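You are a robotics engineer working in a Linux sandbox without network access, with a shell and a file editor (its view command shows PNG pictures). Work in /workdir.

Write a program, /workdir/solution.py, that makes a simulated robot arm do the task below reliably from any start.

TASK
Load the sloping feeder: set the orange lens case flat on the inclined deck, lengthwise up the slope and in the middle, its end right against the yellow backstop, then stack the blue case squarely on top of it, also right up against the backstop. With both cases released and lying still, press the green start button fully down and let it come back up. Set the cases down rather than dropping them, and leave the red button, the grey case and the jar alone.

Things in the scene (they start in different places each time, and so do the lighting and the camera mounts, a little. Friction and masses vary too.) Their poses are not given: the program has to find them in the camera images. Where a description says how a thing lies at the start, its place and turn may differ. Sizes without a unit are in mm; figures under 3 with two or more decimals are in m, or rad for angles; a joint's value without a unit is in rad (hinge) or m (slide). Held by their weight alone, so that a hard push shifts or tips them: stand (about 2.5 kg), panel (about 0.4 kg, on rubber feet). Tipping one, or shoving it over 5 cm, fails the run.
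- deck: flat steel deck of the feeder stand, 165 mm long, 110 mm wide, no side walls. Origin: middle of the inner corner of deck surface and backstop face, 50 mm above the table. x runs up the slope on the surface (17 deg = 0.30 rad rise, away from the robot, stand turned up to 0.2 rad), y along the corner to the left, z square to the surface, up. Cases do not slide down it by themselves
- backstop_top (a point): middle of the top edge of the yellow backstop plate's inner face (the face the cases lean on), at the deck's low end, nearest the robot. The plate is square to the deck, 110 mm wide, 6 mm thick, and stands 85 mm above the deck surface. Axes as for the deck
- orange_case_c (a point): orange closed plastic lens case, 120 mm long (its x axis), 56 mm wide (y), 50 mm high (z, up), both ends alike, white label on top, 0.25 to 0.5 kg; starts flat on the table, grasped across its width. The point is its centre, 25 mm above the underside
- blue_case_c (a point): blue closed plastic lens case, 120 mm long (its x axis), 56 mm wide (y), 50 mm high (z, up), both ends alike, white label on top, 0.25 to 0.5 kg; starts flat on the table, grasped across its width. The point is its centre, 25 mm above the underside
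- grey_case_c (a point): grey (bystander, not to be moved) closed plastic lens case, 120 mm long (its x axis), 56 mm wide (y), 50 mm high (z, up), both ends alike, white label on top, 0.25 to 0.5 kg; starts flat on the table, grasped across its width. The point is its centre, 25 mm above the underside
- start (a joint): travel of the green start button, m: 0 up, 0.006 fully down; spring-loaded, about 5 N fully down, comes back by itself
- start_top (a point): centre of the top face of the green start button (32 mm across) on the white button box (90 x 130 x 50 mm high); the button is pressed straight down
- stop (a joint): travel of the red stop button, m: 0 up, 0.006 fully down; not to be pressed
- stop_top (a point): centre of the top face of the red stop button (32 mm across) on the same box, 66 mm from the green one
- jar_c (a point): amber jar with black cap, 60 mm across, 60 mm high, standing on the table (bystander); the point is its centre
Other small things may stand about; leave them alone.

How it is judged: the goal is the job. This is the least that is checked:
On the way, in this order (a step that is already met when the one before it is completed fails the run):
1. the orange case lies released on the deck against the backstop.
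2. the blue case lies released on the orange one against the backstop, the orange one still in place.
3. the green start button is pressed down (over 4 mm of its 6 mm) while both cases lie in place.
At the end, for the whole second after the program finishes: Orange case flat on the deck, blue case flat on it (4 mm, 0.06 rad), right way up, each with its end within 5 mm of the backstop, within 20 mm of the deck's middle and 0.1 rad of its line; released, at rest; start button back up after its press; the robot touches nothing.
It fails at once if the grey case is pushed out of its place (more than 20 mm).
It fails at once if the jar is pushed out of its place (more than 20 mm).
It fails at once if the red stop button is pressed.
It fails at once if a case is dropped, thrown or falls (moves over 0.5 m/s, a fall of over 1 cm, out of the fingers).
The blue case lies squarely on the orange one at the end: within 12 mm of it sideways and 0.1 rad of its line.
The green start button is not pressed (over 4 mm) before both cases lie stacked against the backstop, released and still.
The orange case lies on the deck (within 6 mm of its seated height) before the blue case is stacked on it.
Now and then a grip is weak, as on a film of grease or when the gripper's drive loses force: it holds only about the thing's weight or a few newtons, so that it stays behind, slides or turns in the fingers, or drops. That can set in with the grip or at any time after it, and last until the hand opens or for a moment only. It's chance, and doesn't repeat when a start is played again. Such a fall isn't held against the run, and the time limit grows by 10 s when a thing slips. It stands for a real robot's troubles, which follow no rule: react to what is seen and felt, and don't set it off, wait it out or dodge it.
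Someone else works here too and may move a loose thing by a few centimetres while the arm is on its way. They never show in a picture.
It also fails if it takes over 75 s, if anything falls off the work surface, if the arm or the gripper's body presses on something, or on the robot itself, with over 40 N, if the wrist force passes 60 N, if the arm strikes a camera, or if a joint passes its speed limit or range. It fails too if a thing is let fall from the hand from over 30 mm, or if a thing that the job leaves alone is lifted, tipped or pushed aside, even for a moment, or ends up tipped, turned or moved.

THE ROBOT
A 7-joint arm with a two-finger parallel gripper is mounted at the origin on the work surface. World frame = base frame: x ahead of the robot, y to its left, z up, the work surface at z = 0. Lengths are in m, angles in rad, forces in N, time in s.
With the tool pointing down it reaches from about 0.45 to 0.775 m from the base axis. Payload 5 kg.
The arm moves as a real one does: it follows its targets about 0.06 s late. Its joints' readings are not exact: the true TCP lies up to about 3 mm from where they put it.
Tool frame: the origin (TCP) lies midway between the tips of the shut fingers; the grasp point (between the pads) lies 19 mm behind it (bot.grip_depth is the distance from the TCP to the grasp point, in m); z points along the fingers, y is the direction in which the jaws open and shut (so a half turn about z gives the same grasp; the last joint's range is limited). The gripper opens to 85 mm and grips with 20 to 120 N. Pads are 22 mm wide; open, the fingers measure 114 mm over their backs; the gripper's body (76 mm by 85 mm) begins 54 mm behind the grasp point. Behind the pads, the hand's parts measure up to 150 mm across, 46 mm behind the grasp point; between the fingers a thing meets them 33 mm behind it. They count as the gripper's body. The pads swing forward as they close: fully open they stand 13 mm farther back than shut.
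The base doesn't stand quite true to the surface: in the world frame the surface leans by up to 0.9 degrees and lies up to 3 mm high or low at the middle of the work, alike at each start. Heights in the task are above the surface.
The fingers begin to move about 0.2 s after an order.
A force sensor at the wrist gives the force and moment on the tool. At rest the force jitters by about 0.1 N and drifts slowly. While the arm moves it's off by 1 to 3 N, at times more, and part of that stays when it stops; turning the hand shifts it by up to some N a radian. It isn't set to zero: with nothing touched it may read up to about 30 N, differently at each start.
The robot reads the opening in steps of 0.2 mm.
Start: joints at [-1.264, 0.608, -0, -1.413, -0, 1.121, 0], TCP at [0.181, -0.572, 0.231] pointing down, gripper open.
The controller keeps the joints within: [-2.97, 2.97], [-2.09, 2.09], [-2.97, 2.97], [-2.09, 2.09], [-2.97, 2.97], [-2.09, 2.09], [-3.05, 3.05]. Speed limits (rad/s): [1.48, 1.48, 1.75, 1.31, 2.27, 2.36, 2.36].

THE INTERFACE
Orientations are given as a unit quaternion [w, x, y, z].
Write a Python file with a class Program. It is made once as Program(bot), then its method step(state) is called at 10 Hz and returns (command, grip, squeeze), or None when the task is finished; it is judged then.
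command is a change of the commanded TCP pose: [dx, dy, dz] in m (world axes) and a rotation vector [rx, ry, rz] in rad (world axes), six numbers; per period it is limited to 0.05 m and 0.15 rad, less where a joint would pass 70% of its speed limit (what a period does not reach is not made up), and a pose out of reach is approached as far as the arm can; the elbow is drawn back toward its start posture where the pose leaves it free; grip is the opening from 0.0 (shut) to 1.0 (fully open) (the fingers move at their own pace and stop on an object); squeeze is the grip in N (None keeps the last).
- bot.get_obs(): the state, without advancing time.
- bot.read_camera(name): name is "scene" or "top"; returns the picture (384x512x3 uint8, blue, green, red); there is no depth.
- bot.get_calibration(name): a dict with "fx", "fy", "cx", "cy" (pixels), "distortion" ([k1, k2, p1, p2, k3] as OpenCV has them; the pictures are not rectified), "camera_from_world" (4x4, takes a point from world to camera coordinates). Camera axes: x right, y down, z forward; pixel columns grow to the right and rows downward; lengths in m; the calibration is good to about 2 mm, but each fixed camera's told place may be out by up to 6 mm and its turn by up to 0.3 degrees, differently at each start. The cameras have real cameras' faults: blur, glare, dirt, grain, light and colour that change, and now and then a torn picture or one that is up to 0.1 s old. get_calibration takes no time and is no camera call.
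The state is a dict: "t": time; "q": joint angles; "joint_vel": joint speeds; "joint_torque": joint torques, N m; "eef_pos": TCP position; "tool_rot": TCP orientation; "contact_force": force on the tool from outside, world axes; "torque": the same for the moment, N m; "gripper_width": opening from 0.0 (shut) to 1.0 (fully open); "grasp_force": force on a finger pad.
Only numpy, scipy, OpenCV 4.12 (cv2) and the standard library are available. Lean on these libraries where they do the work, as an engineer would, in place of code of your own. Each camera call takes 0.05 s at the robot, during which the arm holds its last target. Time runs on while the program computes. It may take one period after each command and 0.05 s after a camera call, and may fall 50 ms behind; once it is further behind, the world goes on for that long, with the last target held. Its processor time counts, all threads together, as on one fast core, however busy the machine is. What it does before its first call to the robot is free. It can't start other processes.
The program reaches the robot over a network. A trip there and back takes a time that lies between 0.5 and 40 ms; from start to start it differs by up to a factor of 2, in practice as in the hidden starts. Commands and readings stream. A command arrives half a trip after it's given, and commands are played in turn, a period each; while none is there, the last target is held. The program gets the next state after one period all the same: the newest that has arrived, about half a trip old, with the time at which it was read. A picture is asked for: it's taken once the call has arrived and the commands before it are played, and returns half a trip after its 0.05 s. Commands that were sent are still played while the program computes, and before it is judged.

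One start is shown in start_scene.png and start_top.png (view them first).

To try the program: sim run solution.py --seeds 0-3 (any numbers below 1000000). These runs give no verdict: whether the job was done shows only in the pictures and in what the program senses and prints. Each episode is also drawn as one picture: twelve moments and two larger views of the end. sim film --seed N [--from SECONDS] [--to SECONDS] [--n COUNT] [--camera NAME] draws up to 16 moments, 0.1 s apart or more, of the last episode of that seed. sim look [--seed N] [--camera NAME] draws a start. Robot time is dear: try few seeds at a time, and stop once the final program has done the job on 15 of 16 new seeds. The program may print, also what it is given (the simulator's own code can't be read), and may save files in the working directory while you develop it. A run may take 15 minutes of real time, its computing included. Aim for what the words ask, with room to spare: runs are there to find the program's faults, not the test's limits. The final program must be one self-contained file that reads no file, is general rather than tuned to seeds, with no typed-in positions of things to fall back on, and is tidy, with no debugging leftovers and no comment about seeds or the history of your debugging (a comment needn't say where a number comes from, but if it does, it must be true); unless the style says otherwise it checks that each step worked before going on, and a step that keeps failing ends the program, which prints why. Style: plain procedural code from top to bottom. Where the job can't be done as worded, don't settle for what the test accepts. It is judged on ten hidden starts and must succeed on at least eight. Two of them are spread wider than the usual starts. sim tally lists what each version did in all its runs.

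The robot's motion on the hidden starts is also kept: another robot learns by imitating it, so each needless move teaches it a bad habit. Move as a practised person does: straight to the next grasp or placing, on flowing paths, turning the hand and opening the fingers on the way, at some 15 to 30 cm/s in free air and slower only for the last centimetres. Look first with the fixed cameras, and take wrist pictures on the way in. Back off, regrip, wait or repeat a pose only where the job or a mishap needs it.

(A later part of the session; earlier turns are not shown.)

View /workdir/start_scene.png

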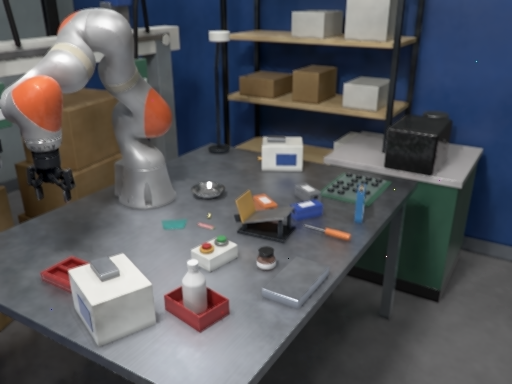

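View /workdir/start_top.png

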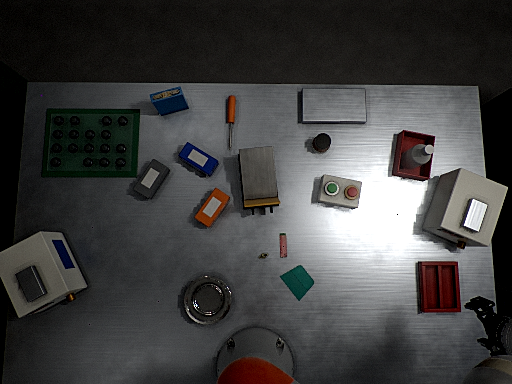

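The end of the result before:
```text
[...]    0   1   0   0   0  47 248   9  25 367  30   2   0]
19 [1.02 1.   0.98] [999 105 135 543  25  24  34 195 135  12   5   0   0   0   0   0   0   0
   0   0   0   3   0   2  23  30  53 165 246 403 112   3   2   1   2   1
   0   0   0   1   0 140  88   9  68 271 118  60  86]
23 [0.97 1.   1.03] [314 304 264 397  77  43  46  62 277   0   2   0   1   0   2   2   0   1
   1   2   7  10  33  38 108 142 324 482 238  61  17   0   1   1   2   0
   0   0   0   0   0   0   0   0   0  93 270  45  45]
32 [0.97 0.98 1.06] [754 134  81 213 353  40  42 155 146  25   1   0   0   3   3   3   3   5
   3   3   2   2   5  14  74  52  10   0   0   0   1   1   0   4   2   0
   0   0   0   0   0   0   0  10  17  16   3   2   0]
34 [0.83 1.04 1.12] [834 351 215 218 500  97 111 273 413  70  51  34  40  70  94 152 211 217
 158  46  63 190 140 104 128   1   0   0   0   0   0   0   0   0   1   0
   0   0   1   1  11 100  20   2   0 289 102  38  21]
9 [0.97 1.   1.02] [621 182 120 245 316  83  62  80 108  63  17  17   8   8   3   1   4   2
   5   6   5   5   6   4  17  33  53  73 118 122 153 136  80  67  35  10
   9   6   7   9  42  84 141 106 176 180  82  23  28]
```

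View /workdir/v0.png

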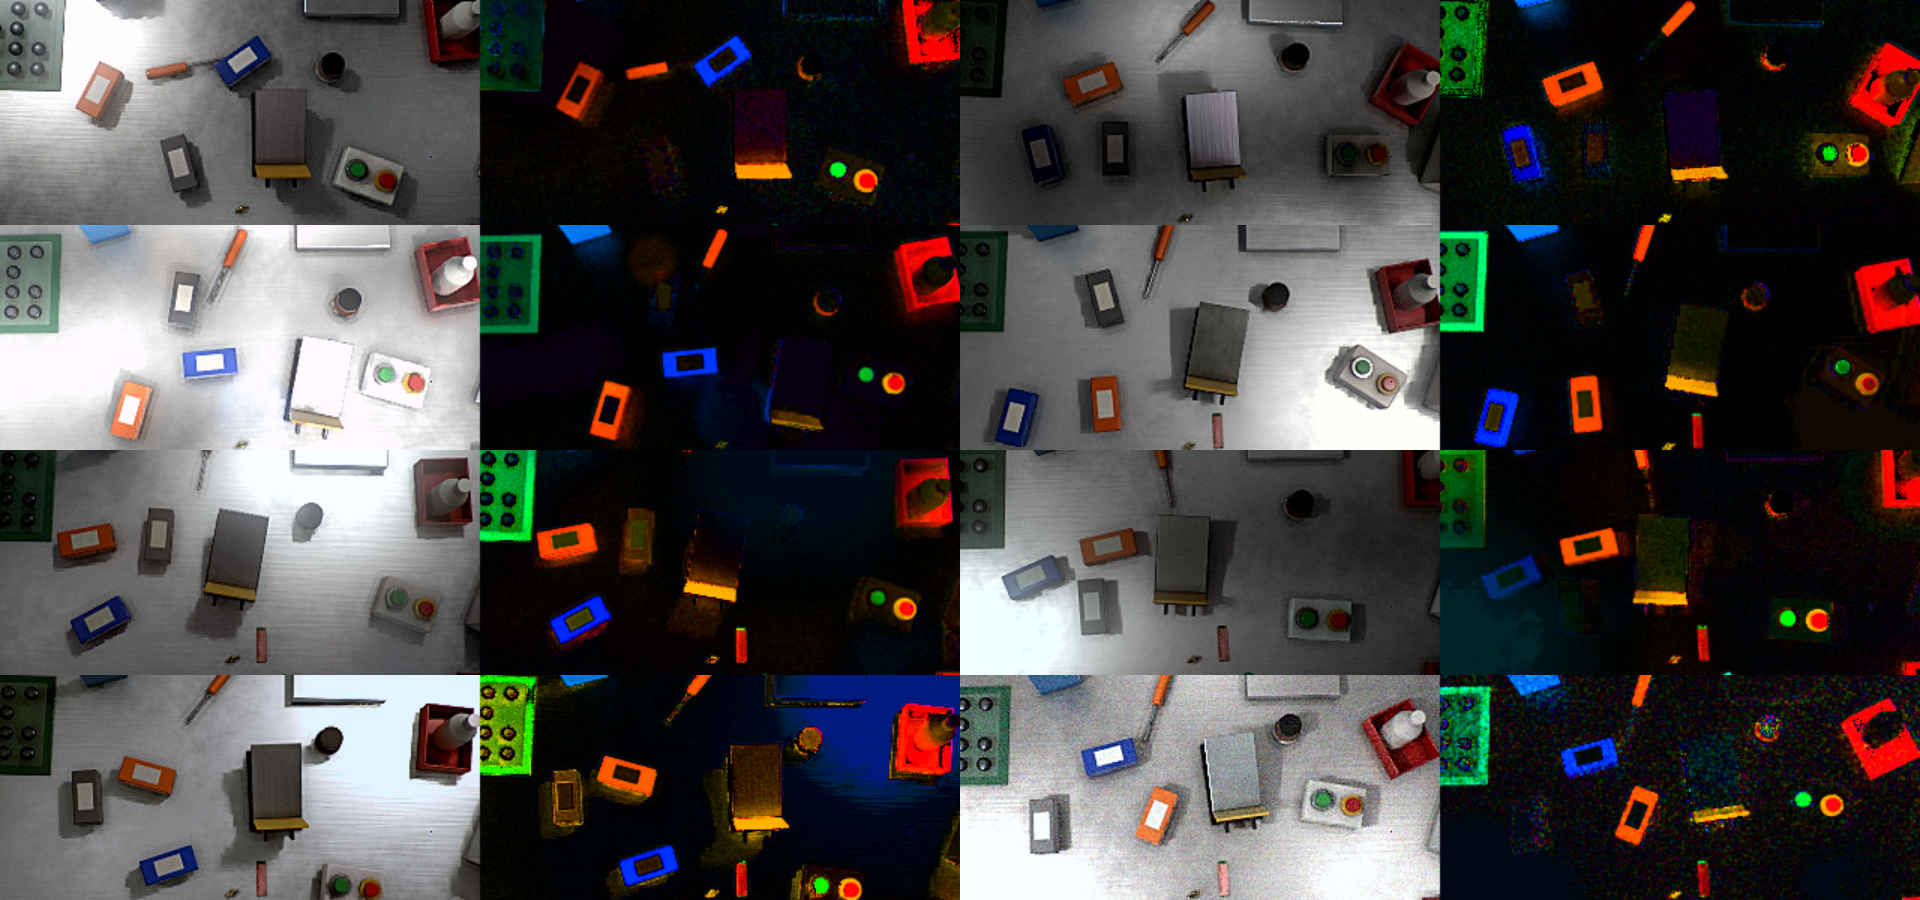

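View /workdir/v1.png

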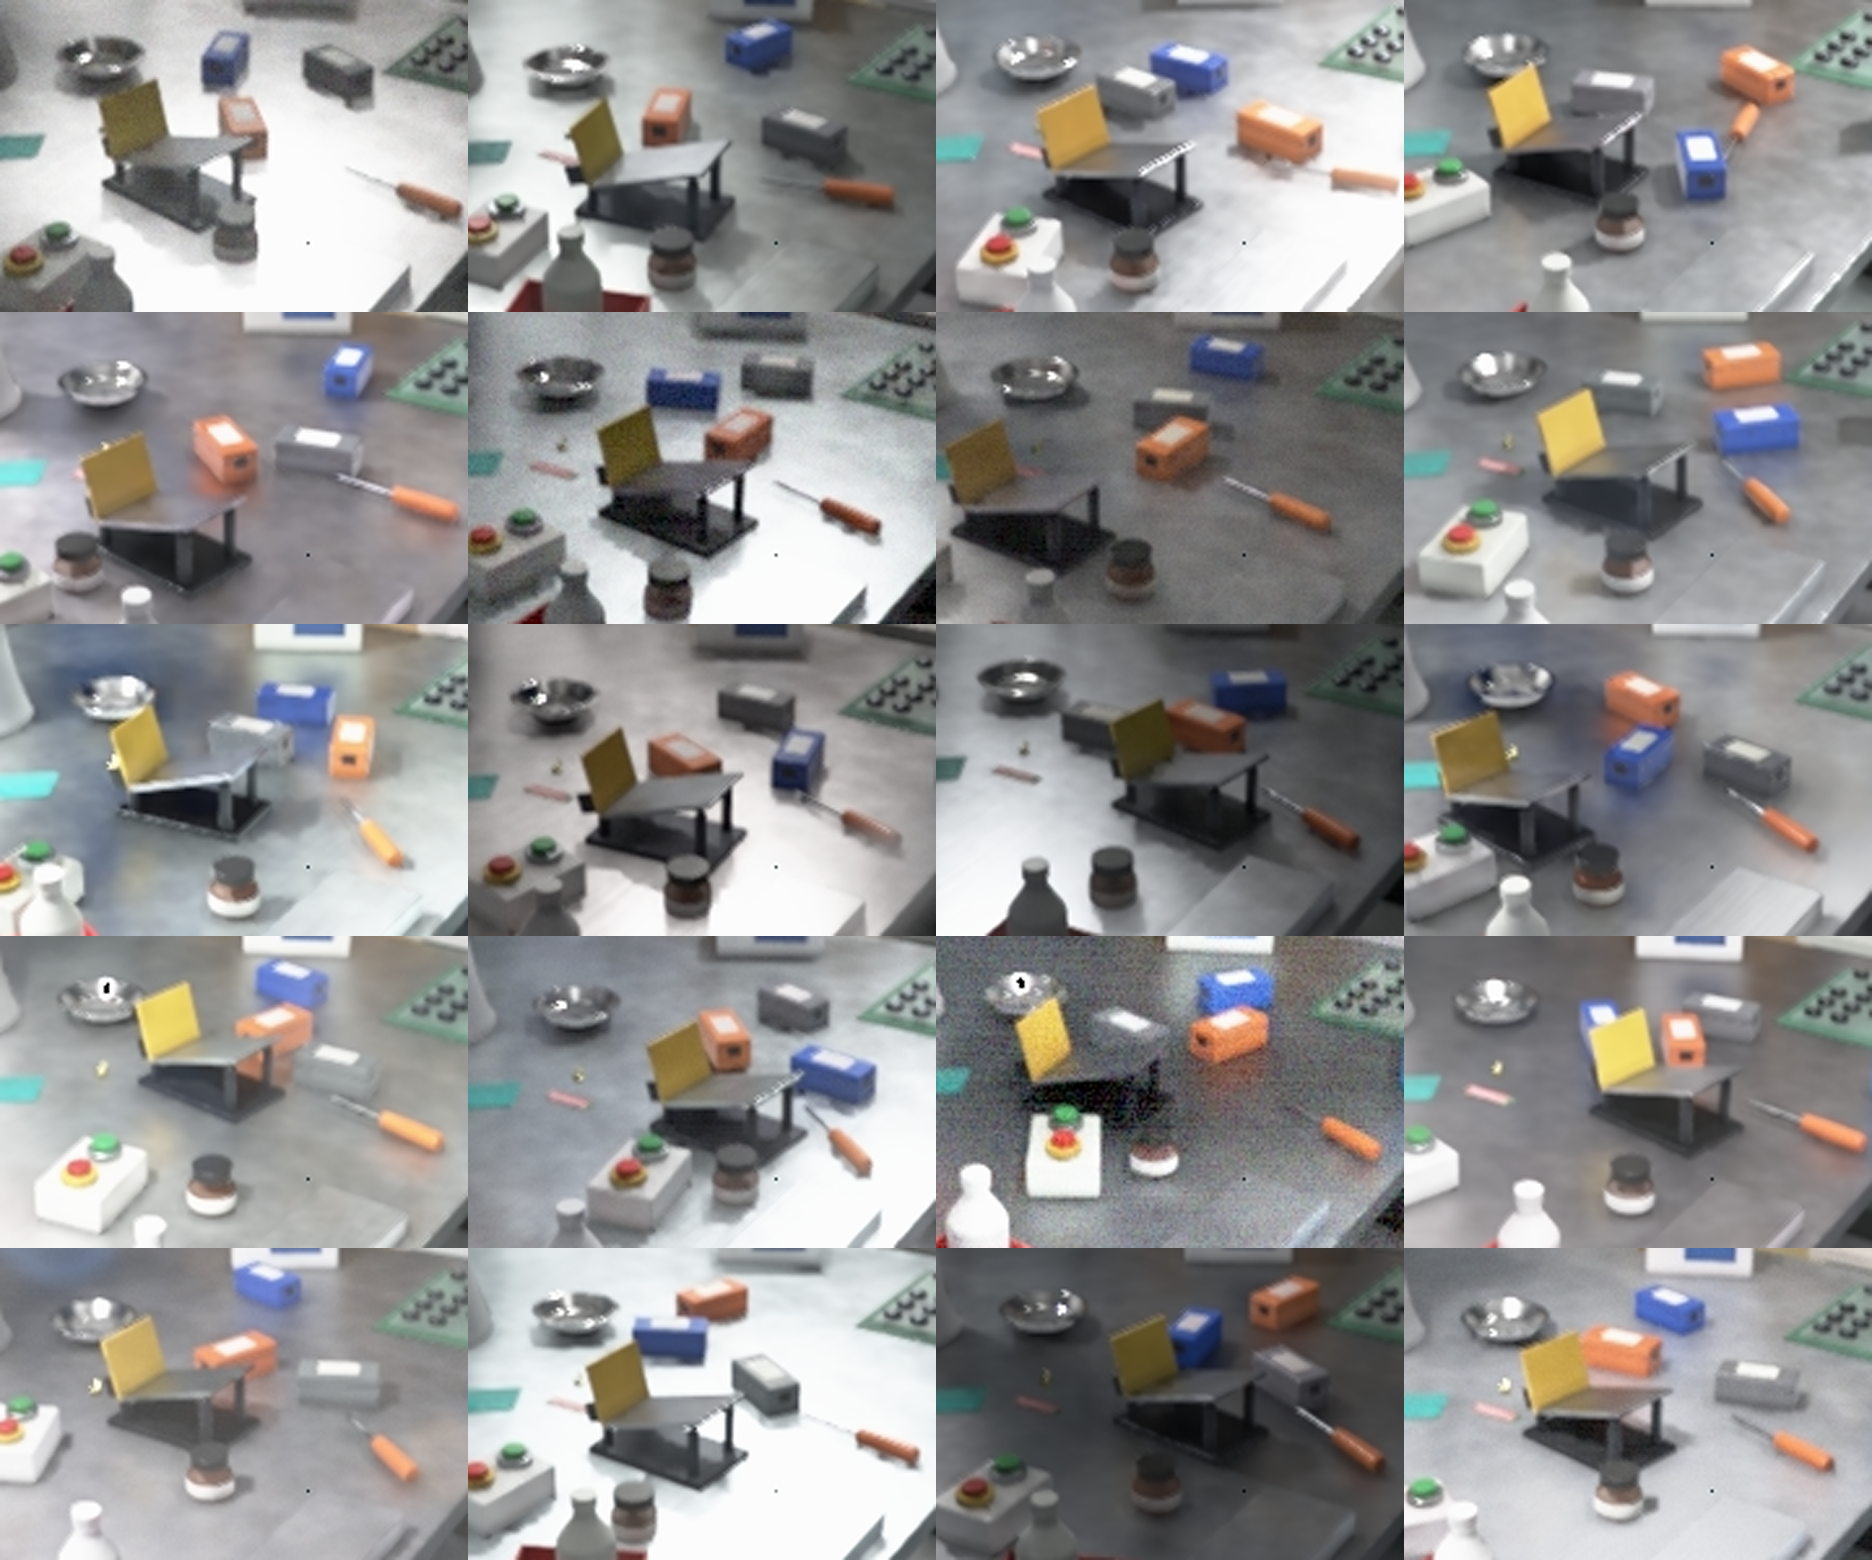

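```bash
cd /workdir; cat > vis.py <<'E'
import itertools
import cv2
import numpy as np
from scipy.optimize import least_squares
from scipy.spatial.transform import Rotation

cv2.setNumThreads(1)
CASE = np.array([0.120, 0.056, 0.050])
LABEL = np.array([0.060, 0.036])
SLOPE = 0.30
HUES = {"orange": (18, 13), "blue": (227, 16), "yellow": (42, 13), "green": (132, 28), "red": (0, 14)}
def table_z(x,y): return 0.0*x

def pose(xyz=(0, 0, 0), yaw=0.0, pitch=0.0, roll=0.0):
    T = np.eye(4)
    T[:3, :3] = Rotation.from_euler("ZYX", [yaw, pitch, roll]).as_matrix()
    T[:3, 3] = xyz
    return T
def apply(T, p): return np.asarray(p) @ T[:3, :3].T + T[:3, 3]
def box(low, high): return np.array(list(itertools.product(*zip(low, high))))
def on_table(x,y,h,yaw=0.0,pitch=0.0): return pose((x,y,h+table_z(x,y)),yaw,pitch)
CASE_CORNERS = box(-CASE/2, CASE/2)
LABEL_CORNERS = box([*-LABEL/2, CASE[2]/2],[*LABEL/2, CASE[2]/2])
PLATE_CORNERS = box([-0.006,-0.055,0],[0,0.055,0.085])

def make_view(image, cal):
    view = {"T": np.array(cal["camera_from_world"]), "dist": np.array(cal["distortion"], float),
            "K": np.array([[cal["fx"], 0, cal["cx"]], [0, cal["fy"], cal["cy"]], [0, 0, 1]])}
    image = cv2.GaussianBlur(image.astype(np.float32), (0, 0), 0.6)
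    u, v = project(view, GRID[::12, ::12].reshape(-1, 3)).astype(int).T
    table = image[v.clip(0, 383), u.clip(0, 511)]
    usable = table[table.max(1) < max(240, np.percentile(table.max(1), 10)+1)] + 1
    image /= 255 * np.median(usable / usable.mean(1, keepdims=True), axis=0)
    hue, sat, val = cv2.split(cv2.cvtColor(image, cv2.COLOR_BGR2HSV))
    view.update(hue=hue, chroma=sat * val / (val + 0.06), grey=np.log(val + 0.06), seen=np.ones(hue.shape, np.uint8))
    return view
def project(view, points):
    return cv2.projectPoints(apply(view["T"], points), np.zeros(3), np.zeros(3), view["K"], view["dist"])[0][:, 0]
def colour_map(view, colour):
    centre, width = HUES[colour]
    off = (view["hue"] - centre + 180) % 360 - 180
    return view["chroma"] * np.exp(-np.square(np.square(off / width)))
CELL=0.003
GX,GY=np.meshgrid(np.arange(0.2,0.95,CELL),np.arange(-0.65,0.7,CELL),indexing="ij")
GRID=np.dstack([GX,GY,table_z(GX,GY)])
def rectify(view, image, height):
    coarse = project(view, GRID[::5,::5].reshape(-1,3)+[0,0,height]).reshape(*GRID[::5,::5].shape[:2],2).astype(np.float32)
    full = cv2.warpAffine(coarse, np.array([[5.,0,0],[0,5.,0]]), GX.shape[::-1], borderMode=cv2.BORDER_REPLICATE)
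    return cv2.remap(image, full, None, cv2.INTER_LINEAR)
def cover(view, points, u, v, blur=0.55):
    hull = cv2.convexHull(project(view, points).astype(np.float32))[:, 0].astype(float)
    edge = np.roll(hull, -1, 0) - hull
    edge /= np.linalg.norm(edge, axis=1, keepdims=True) + 1e-9
    depth = edge[:, :1] * (v - hull[:, 1:]) - edge[:, 1:] * (u - hull[:, :1])
    return 0.5 + 0.5 * np.tanh(depth.min(0) / (2*blur))
def fit(view, image, place, start, solid, hole=None, margin=5):
    px = project(view, apply(place(start), solid))
    mask = np.zeros(image.shape, np.uint8)
    cv2.fillConvexPoly(mask, cv2.convexHull(px.round().astype(np.int32)), 1)
    v, u = np.nonzero(cv2.dilate(mask, np.ones((2*margin+1,)*2, np.uint8)) & view["seen"])
    data = image[v, u] - image[v, u].mean()
    data /= np.linalg.norm(data) + 1e-9
    def misfit(p):
        T = place(p)
        m = cover(view, apply(T, solid), u, v)
        if hole is not None: m -= cover(view, apply(T, hole), u, v)
        m -= m.mean()
        return m / (np.linalg.norm(m) + 1e-9) - data
    r = least_squares(lambda d: misfit(start+d), np.zeros(len(start)), x_scale=[.003,.003,.06][:len(start)], diff_step=None, jac=lambda d: np.array([(misfit(start+d+e)-m0)/2e-4 for m0 in [misfit(start+d)] for e in 2e-4*np.eye(len(d))]).T, ftol=1e-3, max_nfev=12)
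    return start+r.x, 1 - r.cost
def search(image, template, yaws, n=28):
    a,b=np.mgrid[-n:n+1,-n:n+1]*CELL
    best=(-1,)
    for yaw in yaws:
        c,s=np.cos(yaw),np.sin(yaw)
        t=template(c*a+s*b,c*b-s*a).astype(np.float32)
        r=cv2.matchTemplate(image,t,cv2.TM_CCORR)
        i,j=np.unravel_index(r.argmax(),r.shape)
        best=max(best,(r[i,j],GX[i+n,j+n],GY[i+n,j+n],yaw))
    return np.array(best[1:]),best[0]
def rect(a,b,l,w): return (abs(a)<l/2)&(abs(b)<w/2)
def balanced(plus,minus): return plus/plus.sum()-minus/minus.sum()
def case_t(a,b):
    top,label=rect(a,b,*CASE[:2]),rect(a,b,*LABEL)
    return balanced(top&~label,label)+balanced(top&~label,rect(a,b,.15,.085)&~top)
def find_case(view,colour):
    im=colour_map(view,colour)
    p,s=search(rectify(view,np.minimum(im,.3),.05),case_t,np.arange(12)*np.pi/12)
    return *fit(view,im,lambda p:on_table(p[0],p[1],.025,p[2]),p,CASE_CORNERS,LABEL_CORNERS),s
def find_deck(view):
    im=colour_map(view,"yellow")
    t=lambda a,b: balanced(rect(a,b,.02,.11),rect(a,b,.06,.15)&~rect(a,b,.03,.11))
    p,s=search(rectify(view,np.minimum(im,.4),.10),t,np.linspace(-.3,.3,5))
    p[0]+=.018
    return *fit(view,im,lambda p:on_table(p[0],p[1],.05,p[2],-SLOPE),p,PLATE_CORNERS),s
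def find_button(view):
    g=rectify(view,np.minimum(colour_map(view,"green"),.3),.065)
    t=lambda a,b: balanced(np.hypot(a,b)<.016,(np.hypot(a,b)>.02)&(np.hypot(a,b)<.035))
    return search(g,t,[0])
E
cat > t1.py <<'E'
from vis import *
import pickle,time,sys
d=pickle.load(open('data/cap00.pkl','rb'))
ims=[]
for i in range(100):
    im=cv2.imread('looks/top_%d.png'%i); t0=time.time()
    v=make_view(im,d['cal_top']); t1=time.time()
    o=find_case(v,'orange');b=find_case(v,'blue');k=find_deck(v);g=find_button(v)
    print(i,*['%s %.2f %.2f |'%(x[0].round(3),x[1],x[2]) for x in (o,b,k)],g[0][:2].round(3),'%.2f'%g[1],'%.3f %.3f'%(t1-t0,time.time()-t1))
    S=4;big=cv2.resize(im,None,fx=S,fy=S,interpolation=cv2.INTER_CUBIC)
    def dr(P): cv2.polylines(big,[cv2.convexHull(((project(v,P)+.5)*S-.5).round().astype('i4'))],True,(0,255,0),1)
    for c in(o,b):
        T=on_table(*c[0][:2],.025,c[0][2]);dr(apply(T,CASE_CORNERS));dr(apply(T,LABEL_CORNERS))
    T=on_table(*k[0][:2],.05,k[0][2],-SLOPE);dr(apply(T,PLATE_CORNERS));dr(apply(T,box([0,-.055,0],[.165,.055,0])))
    cr=[]
    for P in ([*o[0][:2],.05],[*b[0][:2],.05],apply(T,[.06,0,0])):
        u=(project(v,np.array([P]))[0]*S).astype(int);cr.append(big[u[1]-150:u[1]+150,u[0]-105:u[0]+105])
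    ims.append(np.hstack(cr))
cv2.imwrite('v0.png',np.vstack([np.hstack(ims[i*3:i*3+3]) for i in range(5)]))
E
python3 t1.py
```

View /workdir/v0.png

```text
0 [0.554 0.055 2.311] 0.94 0.46 | [0.392 0.269 1.862] 0.94 0.50 | [ 0.489 -0.112 -0.196] 0.95 0.36 | [ 0.554 -0.38 ] 0.29 0.008 0.052
1 [0.465 0.06  1.967] 0.98 0.42 | [0.428 0.404 1.376] 0.95 0.47 | [ 0.517 -0.164  0.197] 0.93 0.35 | [ 0.488 -0.335] 0.29 0.005 0.051
2 [0.697 0.097 2.94 ] 0.94 0.44 | [ 0.468  0.238 -0.076] 0.91 0.48 | [ 0.512 -0.139 -0.201] 0.93 0.34 | [ 0.551 -0.335] 0.29 0.004 0.051
3 [0.638 0.263 2.686] 0.85 0.39 | [ 0.705 -0.055  2.191] 0.91 0.46 | [ 0.468 -0.133 -0.003] 0.97 0.37 | [ 0.455 -0.296] 0.29 0.004 0.053
4 [0.516 0.028 2.507] 0.96 0.44 | [0.538 0.388 1.771] 0.92 0.44 | [ 0.517 -0.222 -0.199] 0.86 0.26 | [ 0.497 -0.434] 0.29 0.004 0.053
5 [0.589 0.114 1.57 ] 0.92 0.41 | [0.419 0.223 0.439] 0.93 0.47 | [ 0.552 -0.112 -0.067] 0.94 0.32 | [ 0.524 -0.317] 0.29 0.003 0.052
6 [0.546 0.044 1.528] 0.96 0.49 | [0.443 0.402 0.068] 0.94 0.45 | [ 0.424 -0.232 -0.063] 0.77 0.25 | [ 0.425 -0.401] 0.29 0.003 0.050
7 [0.558 0.343 0.782] 0.96 0.43 | [0.684 0.121 0.728] 0.94 0.47 | [ 0.529 -0.123 -0.136] 0.92 0.33 | [ 0.509 -0.332] 0.30 0.003 0.047
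8 [0.654 0.19  1.929] 0.96 0.35 | [0.498 0.298 0.281] 0.90 0.41 | [ 0.464 -0.081  0.051] 0.92 0.35 | [ 0.491 -0.365] 0.28 0.003 0.051
9 [0.525 0.048 2.759] 0.96 0.44 | [0.658 0.152 1.831] 0.90 0.46 | [ 0.535 -0.129  0.132] 0.85 0.30 | [ 0.554 -0.314] 0.28 0.003 0.050
10 [0.596 0.147 2.945] 0.94 0.44 | [0.591 0.307 0.665] 0.95 0.43 | [ 0.608 -0.047 -0.187] 0.94 0.33 | [ 0.398 -0.356] 0.29 0.003 0.052
11 [0.429 0.192 2.875] 0.93 0.46 | [0.531 0.018 1.663] 0.93 0.47 | [ 0.417 -0.203 -0.172] 0.85 0.16 | [ 0.5   -0.359] 0.27 0.003 0.052
12 [0.519 0.212 1.334] 0.96 0.46 | [ 0.443  0.407 -0.127] 0.96 0.43 | [ 0.45   0.033 -0.13 ] 0.96 0.35 | [ 0.554 -0.281] 0.27 0.003 0.049
13 [0.503 0.156 2.399] 0.90 0.42 | [ 0.708  0.13  -0.065] 0.92 0.47 | [ 0.572 -0.06  -0.104] 0.92 0.35 | [ 0.638 -0.245] 0.29 0.003 0.049
14 [0.6   0.209 1.282] 0.95 0.44 | [0.523 0.375 0.985] 0.96 0.47 | [ 0.461 -0.073  0.125] 0.94 0.35 | [ 0.581 -0.221] 0.28 0.003 0.048
15 [0.569 0.161 2.164] 0.95 0.46 | [0.439 0.14  2.289] 0.96 0.47 | [ 0.585 -0.028 -0.205] 0.93 0.37 | [ 0.467 -0.356] 0.23 0.003 0.053
16 [0.492 0.106 1.202] 0.97 0.43 | [0.372 0.404 2.824] 0.94 0.41 | [ 0.447 -0.068 -0.038] 0.96 0.35 | [ 0.362 -0.239] 0.27 0.004 0.048
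17 [0.401 0.29  1.194] 0.88 0.37 | [0.416 0.129 0.447] 0.96 0.48 | [ 0.522 -0.158 -0.073] 0.94 0.37 | [ 0.482 -0.356] 0.29 0.003 0.052
18 [0.575 0.367 1.35 ] 0.94 0.43 | [0.509 0.17  1.686] 0.95 0.46 | [ 0.566 -0.049 -0.226] 0.81 0.21 | [ 0.548 -0.362] 0.29 0.003 0.049
19 [0.441 0.159 0.102] 0.96 0.48 | [0.415 0.352 2.903] 0.96 0.44 | [ 0.491 -0.07  -0.179] 0.91 0.34 | [ 0.515 -0.395] 0.20 0.003 0.049
20 [0.704 0.179 0.933] 0.95 0.43 | [0.491 0.308 0.383] 0.90 0.41 | [ 0.535 -0.08   0.004] 0.88 0.29 | [ 0.443 -0.353] 0.29 0.003 0.048
21 [0.536 0.385 1.539] 0.97 0.47 | [0.675 0.109 2.687] 0.93 0.48 | [ 0.568 -0.03  -0.169] 0.94 0.36 | [ 0.512 -0.413] 0.29 0.003 0.049
22 [0.58  0.156 1.559] 0.94 0.42 | [0.446 0.07  0.765] 0.85 0.44 | [ 0.55  -0.056  0.071] 0.96 0.36 | [ 0.455 -0.314] 0.30 0.004 0.050
23 [0.637 0.293 1.758] 0.94 0.39 | [0.464 0.257 2.056] 0.88 0.49 | [ 0.532 -0.027 -0.181] 0.93 0.36 | [ 0.503 -0.386] 0.19 0.003 0.049
24 [0.53  0.107 0.996] 0.96 0.48 | [0.617 0.025 0.381] 0.95 0.45 | [ 0.499 -0.183 -0.032] 0.96 0.31 | [ 0.554 -0.338] 0.29 0.004 0.053
25 [0.639 0.055 0.237] 0.94 0.43 | [0.642 0.218 0.311] 0.92 0.49 | [ 0.494 -0.073 -0.016] 0.96 0.36 | [ 0.605 -0.32 ] 0.25 0.003 0.049
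26 [0.486 0.371 1.889] 0.92 0.43 | [0.418 0.175 1.2  ] 0.95 0.46 | [ 0.478 -0.032  0.039] 0.93 0.26 | [ 0.434 -0.254] 0.26 0.003 0.050
27 [0.475 0.16  1.836] 0.96 0.47 | [0.62  0.248 0.543] 0.93 0.49 | [ 0.507 -0.081 -0.086] 0.91 0.33 | [ 0.56  -0.257] 0.29 0.003 0.046
28 [ 0.434  0.282 -0.101] 0.96 0.42 | [0.603 0.107 0.587] 0.95 0.48 | [ 0.473 -0.099 -0.209] 0.95 0.35 | [ 0.467 -0.254] 0.28 0.003 0.053
29 [0.647 0.244 0.926] 0.91 0.41 | [0.452 0.07  1.116] 0.96 0.49 | [ 0.539 -0.039 -0.069] 0.92 0.33 | [ 0.446 -0.344] 0.29 0.004 0.051
30 [0.481 0.186 1.718] 0.98 0.43 | [0.611 0.111 2.868] 0.96 0.47 | [ 0.459 -0.186  0.069] 0.95 0.33 | [ 0.461 -0.353] 0.23 0.003 0.049
31 [0.65  0.198 2.525] 0.93 0.41 | [0.589 0.104 2.454] 0.89 0.43 | [ 0.512 -0.093 -0.013] 0.90 0.30 | [ 0.458 -0.353] 0.27 0.003 0.053
32 [0.624 0.154 1.796] 0.92 0.47 | [0.555 0.323 1.987] 0.88 0.31 | [ 0.517 -0.005 -0.043] 0.92 0.34 | [ 0.461 -0.278] 0.28 0.003 0.050
33 [0.462 0.404 0.482] 0.96 0.43 | [0.709 0.149 1.055] 0.95 0.48 | [ 0.52  -0.139 -0.128] 0.90 0.35 | [ 0.572 -0.362] 0.29 0.003 0.048
34 [0.616 0.157 1.289] 0.94 0.43 | [0.417 0.107 1.874] 0.96 0.49 | [ 0.516 -0.127  0.032] 0.86 0.26 | [ 0.371 -0.257] 0.27 0.003 0.048
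35 [0.517 0.013 2.26 ] 0.98 0.45 | [0.65  0.227 2.007] 0.96 0.43 | [ 0.432 -0.191  0.188] 0.97 0.35 | [ 0.44  -0.338] 0.29 0.003 0.052
36 [0.478 0.307 0.621] 0.97 0.44 | [0.445 0.143 0.246] 0.97 0.51 | [ 0.536 -0.092 -0.051] 0.91 0.33 | [ 0.59  -0.236] 0.29 0.003 0.052
37 [0.698 0.018 1.368] 0.97 0.39 | [0.464 0.047 0.326] 0.97 0.49 | [ 0.505 -0.223  0.095] 0.96 0.36 | [ 0.506 -0.362] 0.29 0.004 0.049
38 [0.499 0.17  1.573] 0.97 0.47 | [0.478 0.298 0.003] 0.97 0.48 | [ 0.544 -0.045  0.016] 0.91 0.33 | [ 0.479 -0.428] 0.29 0.003 0.048
39 [0.677 0.04  1.163] 0.84 0.43 | [0.562 0.23  1.423] 0.90 0.43 | [ 0.552 -0.196 -0.093] 0.90 0.31 | [ 0.515 -0.38 ] 0.26 0.003 0.055
40 [0.571 0.076 1.948] 0.96 0.43 | [0.358 0.241 1.969] 0.93 0.43 | [ 0.481 -0.183 -0.169] 0.95 0.36 | [ 0.482 -0.431] 0.29 0.003 0.049
41 [0.561 0.371 0.024] 0.95 0.44 | [0.483 0.216 1.787] 0.94 0.51 | [ 0.53  -0.055  0.129] 0.95 0.36 | [ 0.431 -0.362] 0.28 0.003 0.050
42 [0.506 0.123 2.105] 0.98 0.45 | [0.72  0.198 0.045] 0.94 0.48 | [ 0.548 -0.139  0.048] 0.94 0.35 | [ 0.53  -0.389] 0.29 0.003 0.048
43 [0.485 0.005 0.124] 0.98 0.46 | [0.646 0.146 1.214] 0.95 0.46 | [ 0.406 -0.261  0.107] 0.96 0.31 | [ 0.542 -0.416] 0.29 0.003 0.051
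44 [0.484 0.45  2.601] 0.89 0.39 | [0.702 0.114 1.986] 0.93 0.44 | [ 0.441 -0.099  0.2  ] 0.96 0.33 | [ 0.584 -0.359] 0.29 0.003 0.052
45 [0.427 0.172 1.496] 0.97 0.49 | [0.544 0.27  2.522] 0.95 0.44 | [ 0.531 -0.095  0.123] 0.90 0.32 | [ 0.419 -0.23 ] 0.29 0.003 0.053
46 [0.488 0.006 2.827] 0.98 0.47 | [0.674 0.074 0.393] 0.97 0.44 | [ 0.6   -0.155  0.049] 0.84 0.21 | [ 0.422 -0.296] 0.28 0.004 0.051
47 [0.469 0.006 2.834] 0.98 0.45 | [0.542 0.384 0.663] 0.90 0.44 | [ 0.566 -0.104 -0.134] 0.93 0.37 | [ 0.56  -0.311] 0.25 0.003 0.051
48 [0.591 0.015 2.137] 0.97 0.40 | [0.607 0.139 0.015] 0.93 0.49 | [ 0.472 -0.203  0.04 ] 0.94 0.30 | [ 0.446 -0.395] 0.28 0.003 0.053
49 [ 0.654  0.186 -0.062] 0.90 0.45 | [0.508 0.143 0.952] 0.95 0.46 | [ 0.424 -0.224  0.057] 0.95 0.29 | [ 0.611 -0.338] 0.30 0.003 0.052
50 [0.654 0.22  0.484] 0.98 0.45 | [0.409 0.16  1.333] 0.98 0.50 | [ 0.481  0.046 -0.19 ] 0.94 0.35 | [ 0.614 -0.296] 0.29 0.003 0.050
51 [0.467 0.441 0.488] 0.91 0.42 | [0.631 0.006 1.91 ] 0.94 0.45 | [ 0.499 -0.139 -0.145] 0.89 0.34 | [ 0.464 -0.314] 0.28 0.003 0.049
52 [0.439 0.195 2.164] 0.97 0.45 | [0.529 0.403 0.324] 0.95 0.44 | [ 0.448 -0.142 -0.191] 0.95 0.36 | [ 0.494 -0.428] 0.27 0.003 0.052
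53 [0.528 0.218 1.178] 0.98 0.40 | [0.667 0.08  0.46 ] 0.95 0.49 | [ 0.46  -0.123  0.184] 0.91 0.33 | [0.83  0.481] 0.18 0.003 0.050
54 [0.414 0.176 1.517] 0.97 0.50 | [0.504 0.359 2.   ] 0.93 0.44 | [ 0.442 -0.17   0.035] 0.90 0.29 | [ 0.485 -0.425] 0.29 0.004 0.052
55 [0.445 0.292 0.2  ] 0.93 0.44 | [0.58  0.156 1.928] 0.93 0.46 | [ 0.564 -0.004 -0.123] 0.91 0.36 | [ 0.44  -0.278] 0.29 0.004 0.053
56 [ 0.586  0.182 -0.003] 0.94 0.48 | [0.664 0.287 2.134] 0.94 0.44 | [ 0.465 -0.114  0.111] 0.93 0.34 | [ 0.488 -0.254] 0.28 0.003 0.056
57 [0.607 0.114 2.661] 0.96 0.46 | [0.44  0.049 0.904] 0.98 0.46 | [ 0.537 -0.107  0.128] 0.94 0.37 | [ 0.437 -0.368] 0.29 0.004 0.048
58 [0.634 0.206 2.848] 0.95 0.39 | [0.477 0.39  1.455] 0.94 0.45 | [ 0.499 -0.039 -0.139] 0.94 0.30 | [ 0.404 -0.281] 0.29 0.003 0.052
59 [0.476 0.175 1.988] 0.98 0.43 | [0.633 0.171 1.651] 0.94 0.46 | [ 0.517 -0.17  -0.084] 0.94 0.34 | [ 0.485 -0.419] 0.29 0.003 0.053
60 [0.565 0.427 0.405] 0.94 0.34 | [0.562 0.154 2.949] 0.94 0.48 | [ 0.48  -0.151  0.162] 0.95 0.37 | [ 0.428 -0.326] 0.19 0.003 0.050
61 [0.445 0.19  2.471] 0.94 0.42 | [0.675 0.044 1.876] 0.93 0.44 | [ 0.406 -0.203  0.074] 0.97 0.32 | [ 0.473 -0.401] 0.29 0.004 0.058
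62 [0.596 0.041 0.722] 0.95 0.46 | [0.519 0.19  2.639] 0.94 0.48 | [ 0.515 -0.171 -0.09 ] 0.84 0.27 | [ 0.503 -0.335] 0.29 0.004 0.052
63 [0.642 0.129 0.252] 0.96 0.41 | [0.518 0.015 0.932] 0.97 0.47 | [ 0.519 -0.141 -0.011] 0.88 0.29 | [ 0.386 -0.266] 0.29 0.003 0.053
64 [0.439 0.343 1.121] 0.97 0.44 | [0.499 0.184 2.089] 0.97 0.48 | [ 0.533 -0.067 -0.03 ] 0.84 0.25 | [ 0.536 -0.248] 0.28 0.005 0.047
65 [0.544 0.356 0.201] 0.96 0.42 | [ 0.538 -0.028  1.953] 0.96 0.45 | [ 0.472 -0.188 -0.131] 0.92 0.36 | [ 0.455 -0.413] 0.25 0.004 0.051
66 [0.573 0.163 0.776] 0.97 0.41 | [0.443 0.203 0.915] 0.97 0.46 | [ 0.572 -0.112  0.046] 0.94 0.36 | [ 0.566 -0.377] 0.29 0.003 0.049
67 [0.594 0.076 1.54 ] 0.96 0.51 | [0.467 0.391 1.439] 0.96 0.44 | [ 0.547 -0.092 -0.091] 0.95 0.37 | [ 0.455 -0.407] 0.29 0.003 0.048
68 [0.653 0.066 1.068] 0.96 0.45 | [0.43  0.016 2.448] 0.99 0.47 | [ 0.458 -0.158  0.066] 0.93 0.35 | [ 0.59  -0.338] 0.29 0.003 0.050
69 [0.595 0.321 2.117] 0.94 0.42 | [0.494 0.092 0.955] 0.96 0.48 | [ 0.481 -0.124  0.087] 0.93 0.35 | [ 0.449 -0.269] 0.27 0.003 0.048
70 [0.479 0.326 2.6  ] 0.97 0.44 | [0.634 0.146 0.746] 0.96 0.49 | [ 0.552 -0.039  0.176] 0.95 0.37 | [ 0.446 -0.23 ] 0.26 0.003 0.048
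71 [0.615 0.215 0.975] 0.93 0.45 | [0.452 0.263 0.876] 0.92 0.46 | [ 0.476 -0.061  0.104] 0.94 0.34 | [ 0.467 -0.296] 0.29 0.003 0.050
72 [0.647 0.095 1.343] 0.83 0.42 | [0.498 0.299 0.578] 0.93 0.48 | [ 0.539 -0.044 -0.182] 0.97 0.36 | [ 0.563 -0.269] 0.29 0.003 0.047
73 [0.47  0.271 0.87 ] 0.95 0.43 | [0.617 0.149 0.579] 0.95 0.49 | [ 0.577 -0.242  0.181] 0.90 0.35 | [ 0.494 -0.449] 0.27 0.003 0.049
74 [0.39  0.21  1.807] 0.97 0.45 | [0.436 0.361 0.079] 0.90 0.47 | [ 0.45  -0.147  0.054] 0.96 0.33 | [ 0.542 -0.362] 0.29 0.003 0.049
75 [0.641 0.077 1.886] 0.95 0.45 | [0.487 0.24  2.498] 0.93 0.45 | [ 0.49  -0.189  0.098] 0.95 0.36 | [ 0.47  -0.344] 0.29 0.003 0.051
76 [0.422 0.234 2.414] 0.95 0.47 | [0.6   0.139 2.991] 0.95 0.45 | [ 0.471 -0.003  0.091] 0.89 0.33 | [ 0.545 -0.266] 0.29 0.003 0.053
77 [0.415 0.276 0.845] 0.90 0.43 | [0.512 0.008 2.618] 0.96 0.51 | [ 0.459 -0.174 -0.1  ] 0.94 0.36 | [ 0.419 -0.359] 0.29 0.003 0.048
78 [ 0.582 -0.005  2.244] 0.97 0.47 | [0.656 0.205 1.92 ] 0.85 0.44 | [ 0.555 -0.17   0.133] 0.94 0.37 | [ 0.515 -0.299] 0.29 0.003 0.049
79 [0.559 0.21  0.365] 0.97 0.42 | [0.655 0.036 2.002] 0.96 0.44 | [ 0.461 -0.236 -0.208] 0.94 0.31 | [ 0.476 -0.437] 0.29 0.003 0.050
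80 [0.651 0.295 2.779] 0.96 0.40 | [0.499 0.043 2.636] 0.95 0.50 | [ 0.559 -0.11  -0.003] 0.91 0.34 | [ 0.452 -0.293] 0.29 0.003 0.048
81 [ 0.568 -0.015  1.92 ] 0.94 0.42 | [0.422 0.177 0.168] 0.94 0.45 | [ 0.508 -0.194  0.128] 0.96 0.36 | [ 0.464 -0.428] 0.29 0.003 0.050
82 [0.709 0.184 0.755] 0.97 0.39 | [0.473 0.206 1.064] 0.97 0.50 | [ 0.501 -0.081  0.175] 0.91 0.34 | [ 0.491 -0.278] 0.27 0.004 0.050
83 [0.515 0.233 1.237] 0.95 0.45 | [0.654 0.139 2.133] 0.96 0.46 | [ 0.557 -0.048 -0.072] 0.93 0.33 | [ 0.554 -0.326] 0.29 0.003 0.048
84 [0.592 0.373 1.774] 0.96 0.42 | [0.548 0.151 0.513] 0.95 0.49 | [ 0.539 -0.027  0.143] 0.90 0.34 | [ 0.461 -0.389] 0.26 0.003 0.051
85 [0.626 0.154 1.474] 0.92 0.47 | [0.522 0.225 0.692] 0.93 0.46 | [ 0.527 -0.013  0.004] 0.90 0.36 | [ 0.479 -0.389] 0.29 0.003 0.054
86 [0.407 0.24  0.174] 0.94 0.44 | [0.4   0.405 0.345] 0.81 0.39 | [ 0.465 -0.139 -0.062] 0.94 0.35 | [ 0.548 -0.359] 0.29 0.003 0.056
87 [0.454 0.113 0.786] 0.96 0.48 | [0.402 0.299 1.76 ] 0.90 0.47 | [ 0.516 -0.134 -0.021] 0.85 0.31 | [ 0.59  -0.413] 0.29 0.003 0.051
88 [0.592 0.198 0.367] 0.97 0.44 | [0.663 0.059 0.11 ] 0.94 0.47 | [ 0.552 -0.132  0.03 ] 0.84 0.29 | [ 0.455 -0.344] 0.28 0.003 0.057
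89 [0.484 0.265 1.976] 0.93 0.37 | [ 0.715 -0.026  1.825] 0.95 0.47 | [ 0.535 -0.163 -0.215] 0.94 0.33 | [ 0.386 -0.395] 0.30 0.003 0.053
90 [0.579 0.212 1.728] 0.95 0.43 | [0.422 0.33  0.517] 0.92 0.48 | [ 0.436 -0.096 -0.002] 0.92 0.31 | [ 0.44  -0.395] 0.28 0.003 0.048
91 [0.511 0.068 2.847] 0.98 0.47 | [0.662 0.158 1.888] 0.95 0.45 | [ 0.56  -0.083 -0.074] 0.89 0.36 | [ 0.401 -0.314] 0.29 0.003 0.051
92 [0.475 0.309 0.715] 0.94 0.41 | [0.561 0.142 1.25 ] 0.93 0.49 | [ 0.49  -0.031  0.207] 0.95 0.33 | [ 0.386 -0.212] 0.26 0.003 0.051
93 [0.498 0.238 1.624] 0.93 0.47 | [0.6   0.195 1.551] 0.90 0.51 | [ 0.547 -0.077 -0.057] 0.95 0.37 | [ 0.428 -0.41 ] 0.29 0.003 0.051
94 [0.476 0.236 2.219] 0.92 0.35 | [0.661 0.233 2.116] 0.95 0.47 | [ 0.545  0.014 -0.214] 0.73 0.19 | [ 0.422 -0.254] 0.29 0.003 0.051
95 [ 0.596  0.151 -0.091] 0.95 0.41 | [0.506 0.399 2.251] 0.88 0.43 | [ 0.528 -0.041 -0.091] 0.85 0.28 | [ 0.554 -0.413] 0.29 0.003 0.053
96 [0.402 0.188 1.796] 0.92 0.47 | [ 0.712 -0.011  1.878] 0.95 0.46 | [ 0.463 -0.042 -0.018] 0.98 0.38 | [ 0.461 -0.263] 0.29 0.003 0.051
97 [0.691 0.18  1.34 ] 0.97 0.44 | [0.55  0.111 1.405] 0.97 0.46 | [ 0.493 -0.154  0.197] 0.95 0.36 | [ 0.488 -0.371] 0.29 0.003 0.049
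98 [ 0.628  0.245 -0.05 ] 0.97 0.45 | [0.528 0.136 2.516] 0.95 0.47 | [ 0.477 -0.182 -0.109] 0.87 0.28 | [0.83  0.379] 0.17 0.003 0.053
99 [0.679 0.201 0.822] 0.94 0.40 | [ 0.59   0.29  -0.007] 0.93 0.47 | [ 0.502 -0.071  0.16 ] 0.97 0.38 | [ 0.5   -0.212] 0.27 0.003 0.048
```

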